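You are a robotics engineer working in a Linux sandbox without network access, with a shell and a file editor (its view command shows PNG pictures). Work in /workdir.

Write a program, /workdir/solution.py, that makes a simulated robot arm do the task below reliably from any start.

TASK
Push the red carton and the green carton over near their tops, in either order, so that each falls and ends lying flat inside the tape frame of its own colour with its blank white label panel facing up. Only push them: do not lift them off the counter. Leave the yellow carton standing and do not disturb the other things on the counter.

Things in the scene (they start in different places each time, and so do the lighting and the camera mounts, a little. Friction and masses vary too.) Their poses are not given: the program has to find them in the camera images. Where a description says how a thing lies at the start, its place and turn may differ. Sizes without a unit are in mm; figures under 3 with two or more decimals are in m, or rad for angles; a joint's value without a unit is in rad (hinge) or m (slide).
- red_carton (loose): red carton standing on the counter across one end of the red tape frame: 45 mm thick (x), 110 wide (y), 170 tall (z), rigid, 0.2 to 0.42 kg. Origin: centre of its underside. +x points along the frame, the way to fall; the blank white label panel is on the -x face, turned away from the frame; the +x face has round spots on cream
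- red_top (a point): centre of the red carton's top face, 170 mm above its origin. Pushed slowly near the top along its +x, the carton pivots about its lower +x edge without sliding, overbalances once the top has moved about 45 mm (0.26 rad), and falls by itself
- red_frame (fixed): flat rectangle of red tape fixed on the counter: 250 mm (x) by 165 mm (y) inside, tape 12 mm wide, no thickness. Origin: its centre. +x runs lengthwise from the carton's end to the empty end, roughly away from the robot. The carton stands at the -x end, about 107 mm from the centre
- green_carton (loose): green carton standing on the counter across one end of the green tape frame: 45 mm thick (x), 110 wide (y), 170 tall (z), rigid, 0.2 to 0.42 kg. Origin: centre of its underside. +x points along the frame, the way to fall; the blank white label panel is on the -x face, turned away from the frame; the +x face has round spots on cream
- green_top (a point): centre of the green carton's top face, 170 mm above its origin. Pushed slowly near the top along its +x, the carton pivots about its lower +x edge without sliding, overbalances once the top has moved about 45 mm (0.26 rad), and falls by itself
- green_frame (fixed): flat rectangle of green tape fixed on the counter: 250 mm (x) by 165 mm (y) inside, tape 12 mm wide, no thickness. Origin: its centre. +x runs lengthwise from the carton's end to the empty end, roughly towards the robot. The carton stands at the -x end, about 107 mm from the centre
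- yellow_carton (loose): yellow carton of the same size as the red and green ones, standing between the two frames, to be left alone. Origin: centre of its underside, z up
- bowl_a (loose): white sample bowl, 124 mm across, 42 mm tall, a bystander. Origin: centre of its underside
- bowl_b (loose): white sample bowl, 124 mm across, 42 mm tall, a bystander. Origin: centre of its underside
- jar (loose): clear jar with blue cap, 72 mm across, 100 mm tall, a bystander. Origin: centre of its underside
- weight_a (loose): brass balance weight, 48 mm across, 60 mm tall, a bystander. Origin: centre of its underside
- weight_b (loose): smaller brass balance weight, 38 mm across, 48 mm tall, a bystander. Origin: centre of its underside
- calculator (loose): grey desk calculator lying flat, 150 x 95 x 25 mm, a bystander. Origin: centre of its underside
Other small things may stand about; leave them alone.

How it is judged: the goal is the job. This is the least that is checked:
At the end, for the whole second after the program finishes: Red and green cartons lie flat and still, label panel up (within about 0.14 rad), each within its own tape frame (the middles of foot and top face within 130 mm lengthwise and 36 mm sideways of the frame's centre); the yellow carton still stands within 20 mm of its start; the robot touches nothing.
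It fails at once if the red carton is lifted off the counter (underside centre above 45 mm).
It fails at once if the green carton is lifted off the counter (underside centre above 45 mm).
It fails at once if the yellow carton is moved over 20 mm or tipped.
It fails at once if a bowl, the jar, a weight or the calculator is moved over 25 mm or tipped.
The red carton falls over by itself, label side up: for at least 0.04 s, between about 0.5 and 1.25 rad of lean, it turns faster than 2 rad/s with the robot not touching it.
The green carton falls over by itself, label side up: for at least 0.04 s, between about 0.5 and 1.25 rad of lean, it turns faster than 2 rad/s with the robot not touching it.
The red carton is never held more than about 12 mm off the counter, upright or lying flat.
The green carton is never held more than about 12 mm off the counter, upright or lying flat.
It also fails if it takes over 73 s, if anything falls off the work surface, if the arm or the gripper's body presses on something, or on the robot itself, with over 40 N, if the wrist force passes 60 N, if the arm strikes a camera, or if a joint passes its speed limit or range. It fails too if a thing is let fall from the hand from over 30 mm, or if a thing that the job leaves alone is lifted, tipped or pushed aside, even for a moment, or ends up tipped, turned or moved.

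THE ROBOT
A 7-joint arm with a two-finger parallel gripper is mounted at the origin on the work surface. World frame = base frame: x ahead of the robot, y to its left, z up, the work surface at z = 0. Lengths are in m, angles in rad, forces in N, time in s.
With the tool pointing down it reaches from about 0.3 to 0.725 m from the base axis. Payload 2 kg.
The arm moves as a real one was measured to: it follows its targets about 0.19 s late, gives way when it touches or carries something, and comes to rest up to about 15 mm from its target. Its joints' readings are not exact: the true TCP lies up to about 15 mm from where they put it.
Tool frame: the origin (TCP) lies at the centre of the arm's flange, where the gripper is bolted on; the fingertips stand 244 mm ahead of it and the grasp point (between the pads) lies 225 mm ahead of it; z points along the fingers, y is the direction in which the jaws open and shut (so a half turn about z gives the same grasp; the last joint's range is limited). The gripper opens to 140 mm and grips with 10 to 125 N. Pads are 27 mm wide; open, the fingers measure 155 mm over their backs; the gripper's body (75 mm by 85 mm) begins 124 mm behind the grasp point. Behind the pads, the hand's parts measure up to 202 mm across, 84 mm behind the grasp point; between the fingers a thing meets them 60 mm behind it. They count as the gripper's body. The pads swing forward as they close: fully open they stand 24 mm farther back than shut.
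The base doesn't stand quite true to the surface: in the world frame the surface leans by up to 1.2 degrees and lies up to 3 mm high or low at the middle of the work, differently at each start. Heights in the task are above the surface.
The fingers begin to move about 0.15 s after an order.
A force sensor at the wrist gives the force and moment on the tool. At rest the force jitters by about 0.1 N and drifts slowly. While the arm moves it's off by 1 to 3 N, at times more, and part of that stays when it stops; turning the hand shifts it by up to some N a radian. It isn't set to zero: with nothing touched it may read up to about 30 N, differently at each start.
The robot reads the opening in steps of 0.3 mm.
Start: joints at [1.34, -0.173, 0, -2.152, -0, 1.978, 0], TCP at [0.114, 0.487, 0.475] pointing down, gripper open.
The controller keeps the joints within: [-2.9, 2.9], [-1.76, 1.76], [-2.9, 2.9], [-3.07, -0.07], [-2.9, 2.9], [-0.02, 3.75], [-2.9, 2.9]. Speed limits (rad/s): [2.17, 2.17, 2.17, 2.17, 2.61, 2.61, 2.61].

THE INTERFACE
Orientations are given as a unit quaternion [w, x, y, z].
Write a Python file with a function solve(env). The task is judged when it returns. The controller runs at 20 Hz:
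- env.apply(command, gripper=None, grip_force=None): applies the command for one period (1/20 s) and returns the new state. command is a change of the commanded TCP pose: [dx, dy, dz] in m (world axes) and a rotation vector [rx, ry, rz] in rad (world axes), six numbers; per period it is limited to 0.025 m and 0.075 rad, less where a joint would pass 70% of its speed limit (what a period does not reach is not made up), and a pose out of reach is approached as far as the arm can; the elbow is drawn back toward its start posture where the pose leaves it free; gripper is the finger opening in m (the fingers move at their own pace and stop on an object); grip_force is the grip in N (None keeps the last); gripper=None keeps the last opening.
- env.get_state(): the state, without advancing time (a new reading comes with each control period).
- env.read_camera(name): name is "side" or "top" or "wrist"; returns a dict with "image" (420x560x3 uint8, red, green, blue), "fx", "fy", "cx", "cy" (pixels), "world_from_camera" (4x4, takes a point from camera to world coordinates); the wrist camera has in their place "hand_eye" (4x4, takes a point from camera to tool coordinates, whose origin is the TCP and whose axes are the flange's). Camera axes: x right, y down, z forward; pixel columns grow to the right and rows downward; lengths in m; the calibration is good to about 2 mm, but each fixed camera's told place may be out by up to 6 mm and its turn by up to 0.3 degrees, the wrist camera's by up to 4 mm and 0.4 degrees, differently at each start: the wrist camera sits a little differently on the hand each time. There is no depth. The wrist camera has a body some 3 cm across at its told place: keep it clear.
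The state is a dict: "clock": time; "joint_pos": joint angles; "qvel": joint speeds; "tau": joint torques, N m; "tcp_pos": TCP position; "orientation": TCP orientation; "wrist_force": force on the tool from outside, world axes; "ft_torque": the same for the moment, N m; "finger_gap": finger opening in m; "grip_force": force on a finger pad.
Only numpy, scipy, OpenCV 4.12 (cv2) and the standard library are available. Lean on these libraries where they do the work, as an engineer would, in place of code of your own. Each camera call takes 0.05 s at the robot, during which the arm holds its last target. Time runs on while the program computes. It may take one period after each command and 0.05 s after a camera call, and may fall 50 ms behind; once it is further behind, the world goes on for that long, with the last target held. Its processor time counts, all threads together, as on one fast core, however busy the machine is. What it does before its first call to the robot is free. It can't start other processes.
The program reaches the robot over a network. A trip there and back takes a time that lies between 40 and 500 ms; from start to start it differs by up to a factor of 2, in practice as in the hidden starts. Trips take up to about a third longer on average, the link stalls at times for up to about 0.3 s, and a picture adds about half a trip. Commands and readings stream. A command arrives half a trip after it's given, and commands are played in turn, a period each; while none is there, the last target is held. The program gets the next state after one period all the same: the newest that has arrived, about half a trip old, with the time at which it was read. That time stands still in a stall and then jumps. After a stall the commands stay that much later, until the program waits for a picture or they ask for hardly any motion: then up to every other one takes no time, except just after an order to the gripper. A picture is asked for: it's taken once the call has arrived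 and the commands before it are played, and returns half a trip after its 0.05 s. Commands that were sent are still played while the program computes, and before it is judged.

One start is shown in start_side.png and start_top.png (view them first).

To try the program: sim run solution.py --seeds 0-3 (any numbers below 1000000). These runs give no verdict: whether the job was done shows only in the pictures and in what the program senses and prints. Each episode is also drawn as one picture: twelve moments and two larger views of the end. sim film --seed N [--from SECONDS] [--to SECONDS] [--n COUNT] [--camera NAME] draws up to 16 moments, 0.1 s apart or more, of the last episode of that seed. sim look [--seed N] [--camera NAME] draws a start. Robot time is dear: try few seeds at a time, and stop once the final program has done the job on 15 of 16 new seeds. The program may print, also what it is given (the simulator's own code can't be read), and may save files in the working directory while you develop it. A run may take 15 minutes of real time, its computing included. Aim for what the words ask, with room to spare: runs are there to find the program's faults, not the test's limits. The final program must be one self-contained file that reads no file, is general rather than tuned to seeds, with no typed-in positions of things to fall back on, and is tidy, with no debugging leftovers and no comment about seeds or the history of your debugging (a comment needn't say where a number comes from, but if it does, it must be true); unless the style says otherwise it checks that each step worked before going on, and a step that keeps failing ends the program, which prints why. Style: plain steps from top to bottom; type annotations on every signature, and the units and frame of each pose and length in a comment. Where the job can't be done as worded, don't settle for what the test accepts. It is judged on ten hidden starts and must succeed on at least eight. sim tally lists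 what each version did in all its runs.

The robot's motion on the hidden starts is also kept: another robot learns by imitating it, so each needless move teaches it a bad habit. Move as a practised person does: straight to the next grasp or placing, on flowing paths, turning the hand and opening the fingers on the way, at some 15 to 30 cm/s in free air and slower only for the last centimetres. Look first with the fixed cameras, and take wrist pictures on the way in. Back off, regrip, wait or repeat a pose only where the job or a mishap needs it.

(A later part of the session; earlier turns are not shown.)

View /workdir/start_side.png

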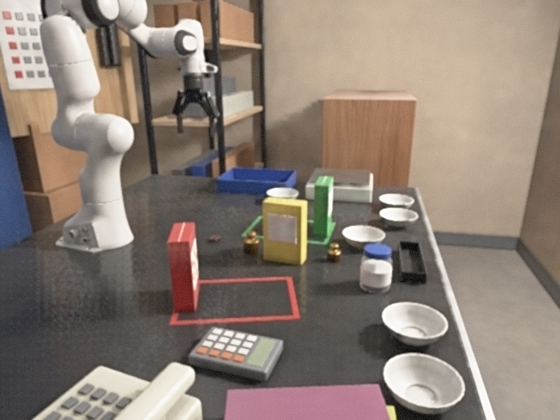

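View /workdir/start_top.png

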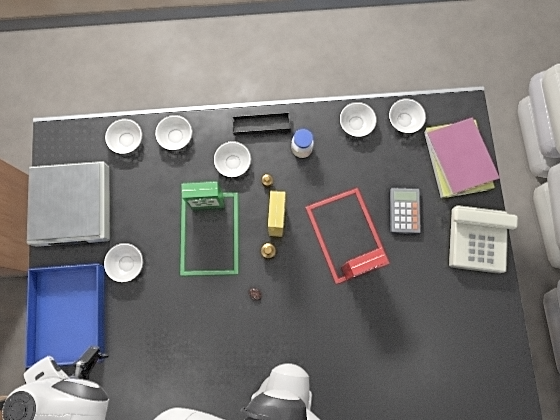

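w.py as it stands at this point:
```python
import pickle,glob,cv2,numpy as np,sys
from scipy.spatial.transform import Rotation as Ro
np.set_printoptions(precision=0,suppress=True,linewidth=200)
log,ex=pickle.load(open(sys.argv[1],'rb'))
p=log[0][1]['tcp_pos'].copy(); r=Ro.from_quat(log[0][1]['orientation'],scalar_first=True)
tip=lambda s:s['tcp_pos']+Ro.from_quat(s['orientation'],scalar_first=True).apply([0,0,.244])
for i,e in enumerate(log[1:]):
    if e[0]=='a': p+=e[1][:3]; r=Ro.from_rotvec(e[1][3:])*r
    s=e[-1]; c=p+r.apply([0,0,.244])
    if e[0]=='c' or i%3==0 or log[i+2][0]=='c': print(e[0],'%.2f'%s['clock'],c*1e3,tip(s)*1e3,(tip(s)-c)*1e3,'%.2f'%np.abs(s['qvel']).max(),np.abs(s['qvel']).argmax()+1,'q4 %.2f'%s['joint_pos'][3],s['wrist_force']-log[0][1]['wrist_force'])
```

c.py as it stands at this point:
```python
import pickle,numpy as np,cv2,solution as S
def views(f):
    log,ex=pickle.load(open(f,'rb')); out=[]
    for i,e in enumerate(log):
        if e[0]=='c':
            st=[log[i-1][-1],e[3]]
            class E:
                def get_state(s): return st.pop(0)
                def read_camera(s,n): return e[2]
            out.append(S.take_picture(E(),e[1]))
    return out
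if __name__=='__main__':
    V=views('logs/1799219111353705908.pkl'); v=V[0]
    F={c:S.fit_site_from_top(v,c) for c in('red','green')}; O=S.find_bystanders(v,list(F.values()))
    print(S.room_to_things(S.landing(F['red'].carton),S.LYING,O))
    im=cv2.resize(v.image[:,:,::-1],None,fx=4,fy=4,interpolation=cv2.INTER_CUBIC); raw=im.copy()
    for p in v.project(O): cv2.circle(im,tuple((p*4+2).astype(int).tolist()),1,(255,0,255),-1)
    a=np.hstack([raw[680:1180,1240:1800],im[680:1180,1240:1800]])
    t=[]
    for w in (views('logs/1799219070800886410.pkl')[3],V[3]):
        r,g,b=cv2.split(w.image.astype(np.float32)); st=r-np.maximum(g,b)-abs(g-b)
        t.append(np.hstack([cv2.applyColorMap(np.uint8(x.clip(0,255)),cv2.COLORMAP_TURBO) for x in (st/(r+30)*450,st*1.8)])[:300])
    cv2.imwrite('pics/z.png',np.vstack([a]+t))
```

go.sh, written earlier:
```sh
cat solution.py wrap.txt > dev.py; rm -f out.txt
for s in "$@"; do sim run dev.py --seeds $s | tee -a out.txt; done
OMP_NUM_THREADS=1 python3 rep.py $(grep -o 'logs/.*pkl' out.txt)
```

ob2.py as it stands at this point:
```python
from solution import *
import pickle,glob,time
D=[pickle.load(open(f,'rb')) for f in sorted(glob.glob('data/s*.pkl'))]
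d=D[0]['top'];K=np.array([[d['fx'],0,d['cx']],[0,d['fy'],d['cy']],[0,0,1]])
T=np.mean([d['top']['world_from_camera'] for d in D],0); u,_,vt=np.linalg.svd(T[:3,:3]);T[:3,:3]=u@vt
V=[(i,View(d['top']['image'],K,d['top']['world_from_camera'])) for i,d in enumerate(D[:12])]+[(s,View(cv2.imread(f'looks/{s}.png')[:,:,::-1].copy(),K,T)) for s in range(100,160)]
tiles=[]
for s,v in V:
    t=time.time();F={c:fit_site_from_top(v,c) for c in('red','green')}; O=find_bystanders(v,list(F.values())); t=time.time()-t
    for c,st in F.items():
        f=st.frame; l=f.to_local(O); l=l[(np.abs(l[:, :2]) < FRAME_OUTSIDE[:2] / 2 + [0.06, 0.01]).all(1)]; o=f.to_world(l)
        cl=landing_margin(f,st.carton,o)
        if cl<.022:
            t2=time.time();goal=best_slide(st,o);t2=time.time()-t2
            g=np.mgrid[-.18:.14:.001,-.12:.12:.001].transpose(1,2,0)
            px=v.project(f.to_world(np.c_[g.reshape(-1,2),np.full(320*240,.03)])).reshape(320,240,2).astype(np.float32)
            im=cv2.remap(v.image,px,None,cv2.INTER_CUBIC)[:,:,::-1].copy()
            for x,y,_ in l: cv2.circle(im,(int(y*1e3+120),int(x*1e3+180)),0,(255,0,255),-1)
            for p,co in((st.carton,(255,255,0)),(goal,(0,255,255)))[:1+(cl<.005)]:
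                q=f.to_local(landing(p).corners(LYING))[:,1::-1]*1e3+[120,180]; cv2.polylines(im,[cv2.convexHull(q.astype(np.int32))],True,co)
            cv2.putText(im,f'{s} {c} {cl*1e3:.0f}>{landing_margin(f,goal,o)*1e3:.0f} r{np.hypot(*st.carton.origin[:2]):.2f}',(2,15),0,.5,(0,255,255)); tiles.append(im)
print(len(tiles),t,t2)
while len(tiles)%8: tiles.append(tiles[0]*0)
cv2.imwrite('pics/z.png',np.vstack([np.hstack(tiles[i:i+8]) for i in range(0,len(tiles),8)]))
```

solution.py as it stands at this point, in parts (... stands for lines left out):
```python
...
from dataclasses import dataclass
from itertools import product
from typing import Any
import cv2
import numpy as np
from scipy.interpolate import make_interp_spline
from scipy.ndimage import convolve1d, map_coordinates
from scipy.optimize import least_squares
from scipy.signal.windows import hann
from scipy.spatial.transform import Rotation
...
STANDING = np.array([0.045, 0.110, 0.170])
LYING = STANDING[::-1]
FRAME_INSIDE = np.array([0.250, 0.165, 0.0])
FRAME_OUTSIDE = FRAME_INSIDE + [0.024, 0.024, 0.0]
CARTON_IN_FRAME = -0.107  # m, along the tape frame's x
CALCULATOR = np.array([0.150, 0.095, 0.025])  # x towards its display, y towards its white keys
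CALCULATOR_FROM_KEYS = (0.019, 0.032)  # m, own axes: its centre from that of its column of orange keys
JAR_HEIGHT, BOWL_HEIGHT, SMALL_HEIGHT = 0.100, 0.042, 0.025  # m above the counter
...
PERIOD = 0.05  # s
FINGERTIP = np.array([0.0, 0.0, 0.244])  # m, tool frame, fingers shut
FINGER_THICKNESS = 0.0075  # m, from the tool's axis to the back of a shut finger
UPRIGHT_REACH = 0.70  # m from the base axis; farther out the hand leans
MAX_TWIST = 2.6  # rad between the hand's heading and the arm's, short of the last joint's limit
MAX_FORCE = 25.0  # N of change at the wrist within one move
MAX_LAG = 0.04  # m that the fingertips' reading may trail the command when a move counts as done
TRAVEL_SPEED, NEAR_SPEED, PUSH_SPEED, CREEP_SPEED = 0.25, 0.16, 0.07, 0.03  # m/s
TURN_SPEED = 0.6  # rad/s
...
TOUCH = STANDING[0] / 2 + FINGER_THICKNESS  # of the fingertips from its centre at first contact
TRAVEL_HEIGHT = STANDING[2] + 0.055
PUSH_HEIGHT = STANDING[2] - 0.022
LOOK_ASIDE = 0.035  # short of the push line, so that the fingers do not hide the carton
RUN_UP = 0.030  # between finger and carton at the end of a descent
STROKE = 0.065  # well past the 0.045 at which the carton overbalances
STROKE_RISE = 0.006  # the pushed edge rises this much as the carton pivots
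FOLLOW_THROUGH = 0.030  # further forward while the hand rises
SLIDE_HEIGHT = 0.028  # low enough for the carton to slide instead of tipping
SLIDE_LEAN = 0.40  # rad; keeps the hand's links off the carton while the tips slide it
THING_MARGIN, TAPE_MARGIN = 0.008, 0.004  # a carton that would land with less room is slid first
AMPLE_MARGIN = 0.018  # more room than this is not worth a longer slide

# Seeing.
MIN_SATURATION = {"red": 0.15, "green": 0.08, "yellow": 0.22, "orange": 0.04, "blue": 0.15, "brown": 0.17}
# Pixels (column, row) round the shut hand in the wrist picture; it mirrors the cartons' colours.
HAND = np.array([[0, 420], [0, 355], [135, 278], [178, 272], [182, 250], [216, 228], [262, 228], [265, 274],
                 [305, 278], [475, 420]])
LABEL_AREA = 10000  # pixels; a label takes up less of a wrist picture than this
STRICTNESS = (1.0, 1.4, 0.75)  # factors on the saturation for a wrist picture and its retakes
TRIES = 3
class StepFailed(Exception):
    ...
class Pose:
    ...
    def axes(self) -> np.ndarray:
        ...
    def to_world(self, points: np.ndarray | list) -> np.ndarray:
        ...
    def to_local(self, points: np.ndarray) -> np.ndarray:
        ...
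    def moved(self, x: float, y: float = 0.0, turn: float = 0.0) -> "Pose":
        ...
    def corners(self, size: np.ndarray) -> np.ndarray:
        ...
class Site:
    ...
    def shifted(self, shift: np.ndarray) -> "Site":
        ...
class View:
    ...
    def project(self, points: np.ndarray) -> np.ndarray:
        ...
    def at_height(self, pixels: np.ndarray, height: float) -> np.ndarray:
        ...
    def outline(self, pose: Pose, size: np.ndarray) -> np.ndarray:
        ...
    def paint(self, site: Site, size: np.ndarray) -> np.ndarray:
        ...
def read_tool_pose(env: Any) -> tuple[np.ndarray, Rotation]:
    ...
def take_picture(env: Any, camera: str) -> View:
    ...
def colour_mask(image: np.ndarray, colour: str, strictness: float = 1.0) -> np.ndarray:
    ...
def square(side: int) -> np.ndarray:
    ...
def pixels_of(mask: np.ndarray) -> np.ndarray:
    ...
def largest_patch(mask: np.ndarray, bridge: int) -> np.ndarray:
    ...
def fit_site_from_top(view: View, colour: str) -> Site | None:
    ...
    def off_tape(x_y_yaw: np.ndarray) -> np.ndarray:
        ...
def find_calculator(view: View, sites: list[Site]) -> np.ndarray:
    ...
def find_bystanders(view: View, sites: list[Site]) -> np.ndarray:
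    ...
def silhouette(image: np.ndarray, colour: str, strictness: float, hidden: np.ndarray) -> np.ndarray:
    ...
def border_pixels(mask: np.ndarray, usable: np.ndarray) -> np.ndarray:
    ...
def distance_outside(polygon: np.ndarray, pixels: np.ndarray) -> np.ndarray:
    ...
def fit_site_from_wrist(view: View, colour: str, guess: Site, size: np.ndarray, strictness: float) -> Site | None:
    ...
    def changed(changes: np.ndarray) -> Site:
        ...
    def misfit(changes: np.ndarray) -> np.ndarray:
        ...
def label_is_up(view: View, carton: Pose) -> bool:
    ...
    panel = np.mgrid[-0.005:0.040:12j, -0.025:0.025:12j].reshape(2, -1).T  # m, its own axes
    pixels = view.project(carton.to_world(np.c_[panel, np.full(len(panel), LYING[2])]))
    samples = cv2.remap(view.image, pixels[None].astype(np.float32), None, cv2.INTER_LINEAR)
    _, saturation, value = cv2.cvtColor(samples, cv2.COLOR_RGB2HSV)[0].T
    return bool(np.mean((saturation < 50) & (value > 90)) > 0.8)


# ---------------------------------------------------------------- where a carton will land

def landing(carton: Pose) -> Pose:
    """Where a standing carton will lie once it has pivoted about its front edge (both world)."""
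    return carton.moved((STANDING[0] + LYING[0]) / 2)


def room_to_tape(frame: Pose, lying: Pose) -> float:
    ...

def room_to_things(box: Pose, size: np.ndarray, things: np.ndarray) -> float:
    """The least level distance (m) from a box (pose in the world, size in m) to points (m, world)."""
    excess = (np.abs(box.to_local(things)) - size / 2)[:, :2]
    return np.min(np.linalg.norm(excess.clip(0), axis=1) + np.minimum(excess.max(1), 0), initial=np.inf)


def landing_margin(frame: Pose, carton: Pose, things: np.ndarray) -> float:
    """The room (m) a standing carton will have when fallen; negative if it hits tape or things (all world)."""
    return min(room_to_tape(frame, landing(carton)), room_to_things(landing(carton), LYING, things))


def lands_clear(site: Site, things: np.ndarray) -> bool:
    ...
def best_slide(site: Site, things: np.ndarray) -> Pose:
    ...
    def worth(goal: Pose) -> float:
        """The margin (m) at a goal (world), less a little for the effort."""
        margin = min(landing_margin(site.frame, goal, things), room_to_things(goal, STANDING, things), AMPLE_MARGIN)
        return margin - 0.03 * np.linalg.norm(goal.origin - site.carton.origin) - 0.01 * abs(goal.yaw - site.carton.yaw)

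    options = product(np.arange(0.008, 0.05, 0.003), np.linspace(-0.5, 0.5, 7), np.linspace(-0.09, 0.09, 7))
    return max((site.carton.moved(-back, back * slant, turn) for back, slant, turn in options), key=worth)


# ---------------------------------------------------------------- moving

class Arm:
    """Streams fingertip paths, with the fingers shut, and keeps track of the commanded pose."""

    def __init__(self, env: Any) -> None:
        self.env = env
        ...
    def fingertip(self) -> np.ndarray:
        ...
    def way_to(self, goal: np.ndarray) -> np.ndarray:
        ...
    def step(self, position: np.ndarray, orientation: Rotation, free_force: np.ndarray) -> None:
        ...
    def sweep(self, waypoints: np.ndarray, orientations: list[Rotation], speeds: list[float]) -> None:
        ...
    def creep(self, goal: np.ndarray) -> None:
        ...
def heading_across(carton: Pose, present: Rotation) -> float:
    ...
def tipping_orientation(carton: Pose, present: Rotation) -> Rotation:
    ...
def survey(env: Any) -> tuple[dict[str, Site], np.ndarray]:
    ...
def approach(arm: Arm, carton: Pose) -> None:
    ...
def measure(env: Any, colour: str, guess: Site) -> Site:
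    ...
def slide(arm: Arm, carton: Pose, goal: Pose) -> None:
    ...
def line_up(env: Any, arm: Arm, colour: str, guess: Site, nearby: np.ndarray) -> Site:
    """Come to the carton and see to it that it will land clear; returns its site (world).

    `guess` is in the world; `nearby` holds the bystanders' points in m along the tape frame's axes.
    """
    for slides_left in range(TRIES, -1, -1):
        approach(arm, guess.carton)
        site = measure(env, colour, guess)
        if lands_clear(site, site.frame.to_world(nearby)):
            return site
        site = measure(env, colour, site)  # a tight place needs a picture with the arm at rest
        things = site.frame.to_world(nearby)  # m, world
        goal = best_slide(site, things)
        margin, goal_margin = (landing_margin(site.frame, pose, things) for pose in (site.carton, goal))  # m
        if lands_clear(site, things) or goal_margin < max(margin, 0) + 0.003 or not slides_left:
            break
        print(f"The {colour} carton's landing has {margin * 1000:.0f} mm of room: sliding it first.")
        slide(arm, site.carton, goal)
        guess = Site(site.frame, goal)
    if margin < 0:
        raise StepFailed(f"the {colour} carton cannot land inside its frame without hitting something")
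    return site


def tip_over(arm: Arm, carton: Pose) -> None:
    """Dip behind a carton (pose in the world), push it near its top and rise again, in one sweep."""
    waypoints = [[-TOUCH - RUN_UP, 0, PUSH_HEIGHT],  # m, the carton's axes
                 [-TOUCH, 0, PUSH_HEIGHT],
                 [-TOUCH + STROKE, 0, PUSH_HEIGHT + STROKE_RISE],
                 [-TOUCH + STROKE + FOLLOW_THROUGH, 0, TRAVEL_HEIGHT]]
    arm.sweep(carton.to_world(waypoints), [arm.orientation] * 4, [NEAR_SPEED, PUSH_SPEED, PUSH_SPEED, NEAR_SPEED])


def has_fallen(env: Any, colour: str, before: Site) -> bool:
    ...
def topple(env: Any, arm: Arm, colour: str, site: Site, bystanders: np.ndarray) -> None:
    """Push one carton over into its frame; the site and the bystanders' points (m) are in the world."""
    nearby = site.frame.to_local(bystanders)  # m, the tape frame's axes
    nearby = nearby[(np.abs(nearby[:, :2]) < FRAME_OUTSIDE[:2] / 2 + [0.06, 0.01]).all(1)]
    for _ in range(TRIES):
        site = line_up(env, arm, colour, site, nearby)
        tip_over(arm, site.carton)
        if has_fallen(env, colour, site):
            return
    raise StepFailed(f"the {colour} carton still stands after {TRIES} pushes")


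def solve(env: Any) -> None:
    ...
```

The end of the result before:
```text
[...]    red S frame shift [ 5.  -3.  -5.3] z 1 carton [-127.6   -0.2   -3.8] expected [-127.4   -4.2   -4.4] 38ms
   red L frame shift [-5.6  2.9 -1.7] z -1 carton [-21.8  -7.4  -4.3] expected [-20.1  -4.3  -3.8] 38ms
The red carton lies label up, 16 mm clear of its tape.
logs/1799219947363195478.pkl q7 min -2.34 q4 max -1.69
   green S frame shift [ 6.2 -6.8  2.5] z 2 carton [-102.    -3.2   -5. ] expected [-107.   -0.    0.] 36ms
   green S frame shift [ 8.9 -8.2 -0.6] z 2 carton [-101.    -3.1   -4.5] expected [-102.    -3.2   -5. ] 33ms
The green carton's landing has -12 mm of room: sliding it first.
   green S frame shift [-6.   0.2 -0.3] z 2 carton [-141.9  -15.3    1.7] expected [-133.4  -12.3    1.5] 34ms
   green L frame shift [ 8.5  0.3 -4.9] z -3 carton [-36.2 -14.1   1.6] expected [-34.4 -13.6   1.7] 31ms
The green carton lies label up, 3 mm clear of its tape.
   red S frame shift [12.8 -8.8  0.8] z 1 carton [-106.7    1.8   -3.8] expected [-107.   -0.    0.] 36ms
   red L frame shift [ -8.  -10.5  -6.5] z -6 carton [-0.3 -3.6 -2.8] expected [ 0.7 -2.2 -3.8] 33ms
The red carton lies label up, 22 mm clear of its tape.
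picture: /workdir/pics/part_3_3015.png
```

```bash
cd /workdir; python3 w.py logs/1799219947363195478.pkl | sed -n 20,95p; sim film --seed 142 --from 4.5 --to 12 --n 16 --camera side
```

View /workdir/pics/part_4_142.png

```text
a 3.17 [581. 102. 225.] [541. 123. 228.] [-39.  21.   3.] 0.50 7 q4 -1.99 [ 0. -0. -0.]
a 3.22 [581. 102. 225.] [551. 116. 227.] [-30.  14.   2.] 0.46 4 q4 -1.96 [-0. -1. -0.]
c 3.58 [581. 102. 225.] [583.  96. 222.] [ 3. -6. -3.] 0.10 3 q4 -1.87 [ 0. -0.  0.]
c 3.93 [581. 102. 225.] [584.  99. 223.] [ 3. -3. -2.] 0.00 4 q4 -1.87 [ 0. -0. -1.]
a 4.17 [578. 102. 225.] [584.  99. 223.] [ 6. -3. -2.] 0.00 6 q4 -1.87 [-0. -0. -0.]
a 4.33 [564.  98. 225.] [584.  99. 223.] [20.  0. -2.] 0.02 3 q4 -1.87 [ 0.  0. -0.]
a 4.47 [542.  93. 226.] [584.  99. 223.] [42.  6. -3.] 0.12 3 q4 -1.87 [-0. -0. -0.]
a 4.62 [519.  87. 226.] [582.  99. 222.] [63. 12. -4.] 0.12 3 q4 -1.87 [0. 0. 0.]
a 4.78 [495.  81. 226.] [571.  98. 220.] [76. 17. -6.] 0.35 4 q4 -1.90 [ 2.  1. -1.]
a 4.92 [475.  76. 224.] [550.  93. 221.] [75. 16. -4.] 0.49 4 q4 -1.97 [ 0. -1. -0.]
a 5.08 [466.  74. 212.] [525.  87. 223.] [59. 13. 11.] 0.53 4 q4 -2.04 [ 0. -1. -1.]
a 5.22 [466.  74. 193.] [500.  82. 225.] [33.  8. 32.] 0.52 4 q4 -2.12 [ 0. -1. -2.]
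a 5.38 [467.  73. 172.] [480.  78. 221.] [13.  4. 49.] 0.57 4 q4 -2.20 [-1.  0.  2.]
a 5.53 [468.  73. 152.] [475.  76. 207.] [ 6.  3. 55.] 0.66 6 q4 -2.29 [-1.  1.  1.]
a 5.67 [469.  73. 132.] [474.  77. 185.] [ 5.  3. 53.] 0.73 6 q4 -2.38 [-0.  0.  1.]
a 5.83 [470.  73. 111.] [474.  77. 162.] [ 4.  4. 50.] 0.74 6 q4 -2.46 [0. 0. 1.]
a 5.97 [471.  73.  91.] [475.  76. 141.] [ 3.  3. 50.] 0.74 6 q4 -2.53 [ 1. -0.  1.]
a 6.12 [472.  72.  71.] [474.  75. 123.] [ 2.  3. 52.] 0.75 6 q4 -2.60 [ 0. -1. -0.]
a 6.28 [473.  72.  50.] [474.  74. 105.] [ 1.  2. 55.] 0.78 6 q4 -2.67 [ 0. -0.  0.]
a 6.42 [474.  72.  35.] [474.  73.  86.] [ 0.  1. 52.] 0.79 6 q4 -2.73 [0. 1. 0.]
a 6.58 [474.  72.  30.] [475.  71.  68.] [ 1. -1. 38.] 1.33 5 q4 -2.77 [-1. -0.  0.]
a 6.72 [475.  72.  27.] [475.  69.  50.] [-1. -3. 22.] 1.65 5 q4 -2.78 [-1. -0. -2.]
a 6.88 [478.  72.  24.] [470.  68.  35.] [-8. -4. 10.] 0.78 5 q4 -2.78 [ 0. -1. -2.]
a 7.03 [481.  73.  24.] [469.  67.  29.] [-13.  -6.   5.] 0.36 5 q4 -2.78 [ 0. -0. -0.]
a 7.17 [485.  73.  24.] [472.  67.  28.] [-13.  -7.   3.] 0.19 5 q4 -2.76 [-0.  0. -0.]
a 7.33 [487.  74.  25.] [475.  67.  27.] [-12.  -7.   2.] 0.08 4 q4 -2.75 [ 0.  0. -0.]
a 7.47 [489.  74.  25.] [479.  68.  27.] [-10.  -7.   1.] 0.07 4 q4 -2.74 [ 0. -0.  0.]
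a 7.62 [490.  75.  26.] [483.  68.  27.] [-7. -7.  1.] 0.05 4 q4 -2.73 [ 0. -0. -1.]
a 7.77 [491.  75.  27.] [485.  68.  27.] [-5. -7.  1.] 0.04 4 q4 -2.72 [-0. -0. -0.]
a 7.92 [494.  75.  27.] [487.  69.  27.] [-7. -7.  0.] 0.01 4 q4 -2.72 [-1. -1. -0.]
a 8.07 [498.  75.  27.] [487.  69.  27.] [-11.  -7.   0.] 0.01 4 q4 -2.72 [-0. -0. -1.]
a 8.22 [503.  76.  27.] [488.  69.  28.] [-15.  -7.   0.] 0.04 5 q4 -2.72 [-1.  0. -1.]
a 8.37 [507.  76.  28.] [491.  69.  29.] [-16.  -7.   1.] 0.08 5 q4 -2.71 [-1.  0. -1.]
a 8.53 [512.  76.  28.] [496.  70.  29.] [-16.  -6.   2.] 0.09 5 q4 -2.70 [-0.  0. -0.]
a 8.68 [516.  76.  28.] [500.  72.  30.] [-16.  -4.   2.] 0.09 5 q4 -2.69 [-1.  0. -1.]
a 8.82 [521.  76.  28.] [505.  73.  30.] [-16.  -3.   2.] 0.08 5 q4 -2.68 [-1. -0.  1.]
a 8.97 [525.  75.  28.] [509.  74.  30.] [-15.  -1.   2.] 0.08 5 q4 -2.67 [-1. -0. -0.]
a 9.12 [528.  74.  28.] [514.  74.  30.] [-14.  -0.   2.] 0.08 7 q4 -2.65 [-1. -0. -1.]
a 9.28 [530.  74.  28.] [518.  74.  30.] [-12.   0.   2.] 0.08 7 q4 -2.64 [-1. -0. -0.]
a 9.43 [532.  73.  28.] [522.  74.  30.] [-10.   1.   2.] 0.07 7 q4 -2.63 [-0. -1.  0.]
a 9.57 [533.  73.  28.] [525.  73.  30.] [-7.  1.  2.] 0.06 7 q4 -2.62 [-0. -0.  0.]
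a 9.72 [532.  72.  28.] [528.  73.  30.] [-4.  0.  2.] 0.04 7 q4 -2.62 [-1.  0. -0.]
a 9.88 [522.  72.  28.] [529.  72.  30.] [ 7. -0.  2.] 0.04 3 q4 -2.61 [-1.  0. -0.]
a 10.03 [501.  72.  29.] [530.  72.  30.] [29. -0.  1.] 0.04 3 q4 -2.61 [-1.  1.  0.]
a 10.18 [481.  72.  34.] [529.  72.  30.] [48. -0. -4.] 0.05 1 q4 -2.61 [ 0. -0.  0.]
a 10.32 [474.  72.  48.] [521.  72.  25.] [ 47.  -0. -23.] 0.21 4 q4 -2.63 [1. 0. 0.]
a 10.47 [472.  72.  68.] [502.  72.  22.] [ 30.  -0. -47.] 0.35 4 q4 -2.67 [-0.  1. -2.]
a 10.62 [471.  73.  89.] [489.  74.  29.] [ 18.   1. -60.] 1.40 5 q4 -2.73 [-1.  1. -2.]
a 10.78 [470.  73. 109.] [486.  70.  47.] [ 15.  -3. -62.] 1.39 5 q4 -2.74 [-1. -1. -0.]
a 10.93 [469.  73. 129.] [482.  68.  69.] [ 12.  -5. -60.] 0.89 5 q4 -2.73 [-1.  0. -1.]
a 11.07 [468.  73. 150.] [478.  68.  92.] [ 10.  -5. -58.] 0.79 6 q4 -2.70 [-2. -0.  1.]
a 11.22 [467.  73. 170.] [476.  68. 113.] [  8.  -6. -57.] 0.76 6 q4 -2.65 [0. 0. 0.]
a 11.38 [466.  74. 190.] [474.  67. 134.] [  7.  -6. -57.] 0.73 6 q4 -2.59 [-1. -0.  1.]
a 11.53 [465.  74. 210.] [472.  67. 154.] [  7.  -7. -56.] 0.71 6 q4 -2.52 [-1. -1. -1.]
a 11.68 [465.  74. 224.] [470.  67. 175.] [  6.  -7. -49.] 0.70 6 q4 -2.46 [ 0. -1. -0.]
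a 11.82 [465.  74. 227.] [468.  68. 196.] [  3.  -6. -30.] 0.66 6 q4 -2.39 [-0.  1. -1.]
a 11.97 [465.  74. 227.] [466.  69. 217.] [  0.  -5. -10.] 0.44 6 q4 -2.32 [ 0. -0.  1.]
a 12.12 [475.  75. 227.] [467.  71. 227.] [-8. -4.  1.] 0.15 4 q4 -2.28 [ 0. -0.  1.]
a 12.28 [496.  78. 227.] [468.  72. 228.] [-28.  -6.   1.] 0.06 2 q4 -2.27 [0. 0. 0.]
a 12.43 [520.  81. 227.] [471.  72. 226.] [-49.  -9.  -1.] 0.13 2 q4 -2.26 [-0. -1. -1.]
a 12.57 [544.  84. 227.] [482.  73. 227.] [-62. -11.   0.] 0.33 4 q4 -2.23 [ 0. -1.  1.]
a 12.72 [568.  87. 227.] [503.  75. 229.] [-65. -12.   2.] 0.48 4 q4 -2.17 [-0. -1. -0.]
a 12.88 [592.  89. 227.] [526.  78. 229.] [-65. -12.   3.] 0.54 4 q4 -2.09 [-1.  1.  0.]
a 13.03 [613.  92. 227.] [550.  80. 229.] [-63. -12.   2.] 0.58 4 q4 -2.01 [ 1.  1. -0.]
a 13.18 [623.  93. 227.] [574.  83. 228.] [-49. -10.   1.] 0.61 4 q4 -1.92 [-0.  1. -0.]
a 13.32 [624.  93. 227.] [596.  86. 228.] [-28.  -8.   1.] 0.60 4 q4 -1.82 [-0.  0.  1.]
c 13.68 [624.  93. 227.] [626.  89. 224.] [ 2. -5. -3.] 0.10 4 q4 -1.70 [ 0. -0. -0.]
a 13.78 [624.  93. 226.] [627.  89. 224.] [ 3. -4. -2.] 0.04 4 q4 -1.69 [-0. -1. -0.]
a 13.93 [623.  89. 217.] [627.  89. 225.] [ 4. -0.  8.] 0.02 4 q4 -1.69 [-0.  0.  0.]
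a 14.08 [622.  81. 197.] [627.  89. 226.] [ 5.  8. 28.] 0.02 1 q4 -1.69 [-0. -0.  0.]
a 14.23 [621.  72. 175.] [627.  88. 224.] [ 6. 16. 49.] 0.04 1 q4 -1.69 [ 0. -0.  1.]
a 14.38 [619.  64. 157.] [624.  82. 215.] [ 5. 18. 58.] 0.16 4 q4 -1.70 [1. 0. 1.]
a 14.53 [611.  63. 150.] [623.  73. 194.] [12. 10. 44.] 0.34 6 q4 -1.73 [ 0.  1. -1.]
a 14.68 [601.  64. 150.] [623.  63. 173.] [22. -1. 23.] 0.18 6 q4 -1.77 [-7.  1.  7.]
a 14.83 [591.  66. 150.] [624.  62. 173.] [33. -5. 23.] 0.14 6 q4 -1.79 [-1.  1. 13.]
a 14.98 [581.  68. 151.] [623.  62. 173.] [43. -6. 22.] 0.20 4 q4 -1.81 [ 2. -1. 12.]
picture: /workdir/pics/part_4_142.png
```

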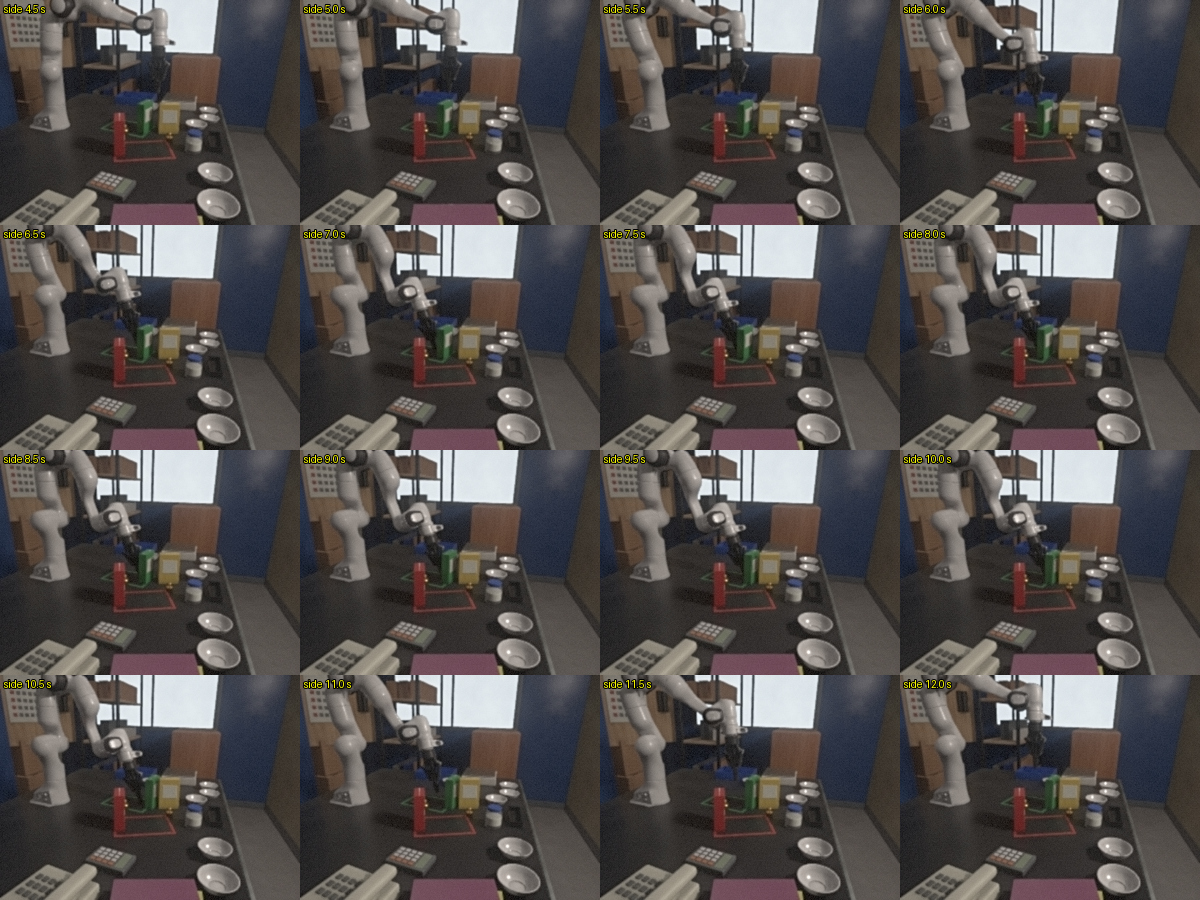

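```bash
cd /workdir; cat > c4.py <<'E'
import c as C,cv2,numpy as np,solution as S
V=C.views('logs/1799219947363195478.pkl'); v=V[0]
F={c:S.fit_site_from_top(v,c) for c in('red','green')}; O=S.find_bystanders(v,list(F.values())); l=F['green'].frame.to_local(O)
t=[]
im=cv2.resize(v.image[:,:,::-1],None,fx=3,fy=3,interpolation=cv2.INTER_CUBIC)
for p in v.project(O): cv2.circle(im,tuple((p*3+1).astype(int).tolist()),0,(255,0,255),-1)
t.append(im[420:840,450:1010]);g=F['green']
for i,x in ((2,0),(3,-.03)):
    s=S.fit_site_from_wrist(V[i],'green',S.Site(g.frame,g.carton.moved(x)),S.STANDING,1); im=V[i].image[:,:,::-1].copy()
    for p in V[i].project(s.frame.to_world(l[np.abs(l[:,:2]).max(1)<.35])): cv2.circle(im,tuple(np.round(p).astype(int).tolist()),0,(255,0,255),-1)
    t.append(im)
cv2.imwrite('pics/z.png',np.hstack(t))
E
python3 c4.py
```

View /workdir/pics/z.png

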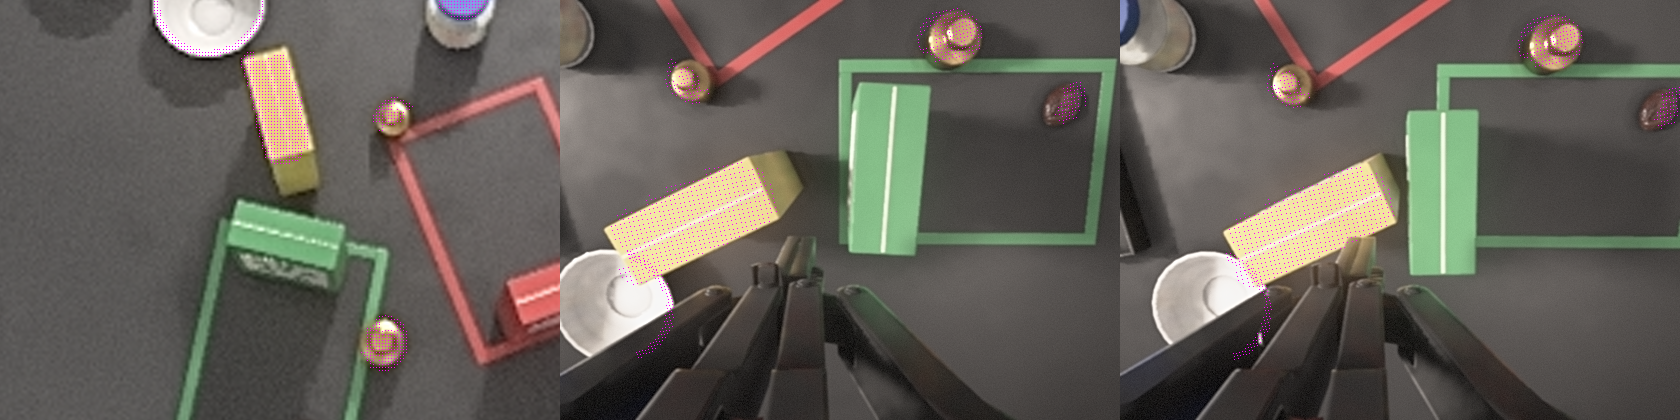

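```bash
cd /workdir; python3 - <<'E'
s=open('solution.py').read()
def R(a,b):
    global s
    assert s.count(a)==1,a
    s=s.replace(a,b)
a=s.index("def landing_margin("); b=s.index("# ---------------------------------------------------------------- moving")
s=s[:a]+'''def best_aim(carton: Pose, things: np.ndarray) -> tuple[Pose, float]:
    """Where to push a carton so that the fingers miss the tall things behind it (m; all world).

    Returns its pose shifted sideways onto the push line, and the room (m) left round the fingers.
    """
    tall = things[things[:, 2] - carton.origin[2] > (JAR_HEIGHT + STANDING[2]) / 2]  # m, world
    aims = []
    for aside in (0.0, 0.015, -0.015, 0.030, -0.030):  # m
        fingers = carton.moved(-(STANDING[0] + FINGER_SPACE[0]) / 2, aside)  # world
        aims.append((carton.moved(0.0, aside), room_to_things(fingers, FINGER_SPACE, tall)))
        if aims[-1][1] >= AMPLE_MARGIN:
            break
    return max(aims, key=lambda aim: aim[1])


def least_room(frame: Pose, carton: Pose, things: np.ndarray) -> float:
    """The least room (m) for the fingers and the fallen carton if it is tipped from here (all world)."""
    lying = landing(carton)
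    return min(room_to_tape(frame, lying), room_to_things(lying, LYING, things), best_aim(carton, things)[1])


def is_clear(site: Site, things: np.ndarray) -> bool:
    """Whether the site's carton can be tipped well clear of its tape and the things (m; all world)."""
    lying = landing(site.carton)
    room = min(room_to_things(lying, LYING, things), best_aim(site.carton, things)[1])  # m
    return room >= THING_MARGIN and room_to_tape(site.frame, lying) >= TAPE_MARGIN


def best_slide(site: Site, things: np.ndarray) -> tuple[Pose, float]:
    """The pose (world) within one slide that leaves most room among the things (m, world), and that room (m)."""
    def room_at(goal: Pose) -> float:
        """The least room (m) for standing at a goal (world) and being tipped from there."""
        return min(least_room(site.frame, goal, things), room_to_things(goal, STANDING, things), AMPLE_MARGIN)

    def effort(goal: Pose) -> float:
        """The room (m) that a slide to a goal (world) must gain to be worth its length and turn."""
        return 0.03 * np.linalg.norm(goal.origin - site.carton.origin) + 0.01 * abs(goal.yaw - site.carton.yaw)

    options = product(np.arange(0.008, 0.05, 0.003), np.linspace(-0.5, 0.5, 7), np.linspace(-0.09, 0.09, 7))
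    goals = (site.carton.moved(-back, back * slant, turn) for back, slant, turn in options)  # world
    best = max(goals, key=lambda goal: room_at(goal) - effort(goal))
    return best, room_at(best)


'''+s[b:]
R("SLIDE_HEIGHT =","FINGER_SPACE = np.array([RUN_UP + 2 * FINGER_THICKNESS, 0.030, 0.0])  # what they need behind the carton\nSLIDE_HEIGHT =")
R("# a carton that would land with less room is slid first","# a carton that has less room than this is slid first")
a=s.index("        if lands_clear(site, site.frame"); b=s.index("def tip_over")
s=s[:a]+'''        if is_clear(site, site.frame.to_world(nearby)):
            return site
        site = measure(env, colour, site)  # a tight place needs a picture with the arm at rest
        things = site.frame.to_world(nearby)  # m, world
        room = least_room(site.frame, site.carton, things)  # m
        goal, room_at_goal = best_slide(site, things)
        if is_clear(site, things) or room_at_goal < max(room, 0) + 0.003 or not slides_left:
            break
        print(f"The {colour} carton has {room * 1000:.0f} mm of room to fall: sliding it first.")
        slide(arm, site.carton, goal)
        guess = Site(site.frame, goal)
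    if room < 0:
        raise StepFailed(f"the {colour} carton cannot be tipped into its frame without hitting something")
    return site


'''+s[b:]
R('''def tip_over(arm: Arm, carton: Pose) -> None:
    """Dip behind a carton (pose in the world), push it near its top and rise again, in one sweep."""
''','''def tip_over(arm: Arm, carton: Pose, things: np.ndarray) -> None:
    """Dip behind a carton, clear of the things (m; both world), push it near its top and rise, in one sweep."""
    aim, _ = best_aim(carton, things)  # world
''')
R("arm.sweep(carton.to_world(waypoints)","arm.sweep(aim.to_world(waypoints)")
R("tip_over(arm, site.carton)","tip_over(arm, site.carton, site.frame.to_world(nearby))")
R("+ [0.06, 0.01]","+ [0.11, 0.01]")
R("where a carton will land","the room a carton needs")
open('solution.py','w').write(s)
E
awk 'length>120' solution.py
python3 - <<'E'
import pickle,glob,numpy as np
m=[]
for f in sorted(glob.glob('logs/*')):
    log,_=pickle.load(open(f,'rb')); ref=None; x=0
    for e in log:
        w=e[-1]['wrist_force']
        if e[0]!='a': ref=w
        x=max(x,np.linalg.norm(w-ref))
    m.append(round(float(x),1))
print(m)
E
sed -i 's/landing_margin/least_room/g; s/goal=best_slide(st,o)/goal,gm=best_slide(st,o)/; s/\[0.06, 0.01\]/[0.11, 0.01]/' ob2.py; python3 ob2.py; cp pics/z.png pics/z2.png; bash go.sh 142 | grep -v -e "1 run" -e printed
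```

View /workdir/pics/z.png

View /workdir/pics/z2.png

```text
[5.2, 4.9, 6.8, 3.8, 4.1, 3.7, 3.8, 3.7, 2.7, 2.7, 3.7, 4.7, 3.1, 3.2, 4.2, 3.0, 3.6, 3.5, 3.5, 4.1, 2.9, 4.6, 3.6, 3.9, 3.6, 4.1, 3.0, 3.4, 3.6, 4.4, 4.0, 3.7, 4.7, 4.0, 3.5, 17.0]
24 0.06247591972351074 0.07900786399841309
seed 142: ran (17.27 s, 0.36 s of it while the program computed)
  peaks (forces smoothed over 0.04 s; joint_speed as a share of its limit): {'wrist_N': 16.37, 'joint_speed': 0.64}
    The green carton has -12 mm of room to fall: sliding it first.
    Stopped: the hand ran into something.
    logs/1799220047080697588.pkl
seed 142 drawn, picture: /workdir/pics/film_55_142.png
logs/1799220047080697588.pkl q7 min -1.35 q4 max -1.72
   green S frame shift [ 6.2 -6.8  2.5] z 2 carton [-102.    -3.2   -5. ] expected [-107.   -0.    0.] 41ms
   green S frame shift [ 8.9 -8.2 -0.6] z 2 carton [-101.    -3.1   -4.5] expected [-102.    -3.2   -5. ] 37ms
The green carton has -12 mm of room to fall: sliding it first.
   green S frame shift [-5.7  1.3 -0.4] z 1 carton [-139.8    1.2    5.5] expected [-132.7    3.7    4.5] 39ms
out of pictures
```

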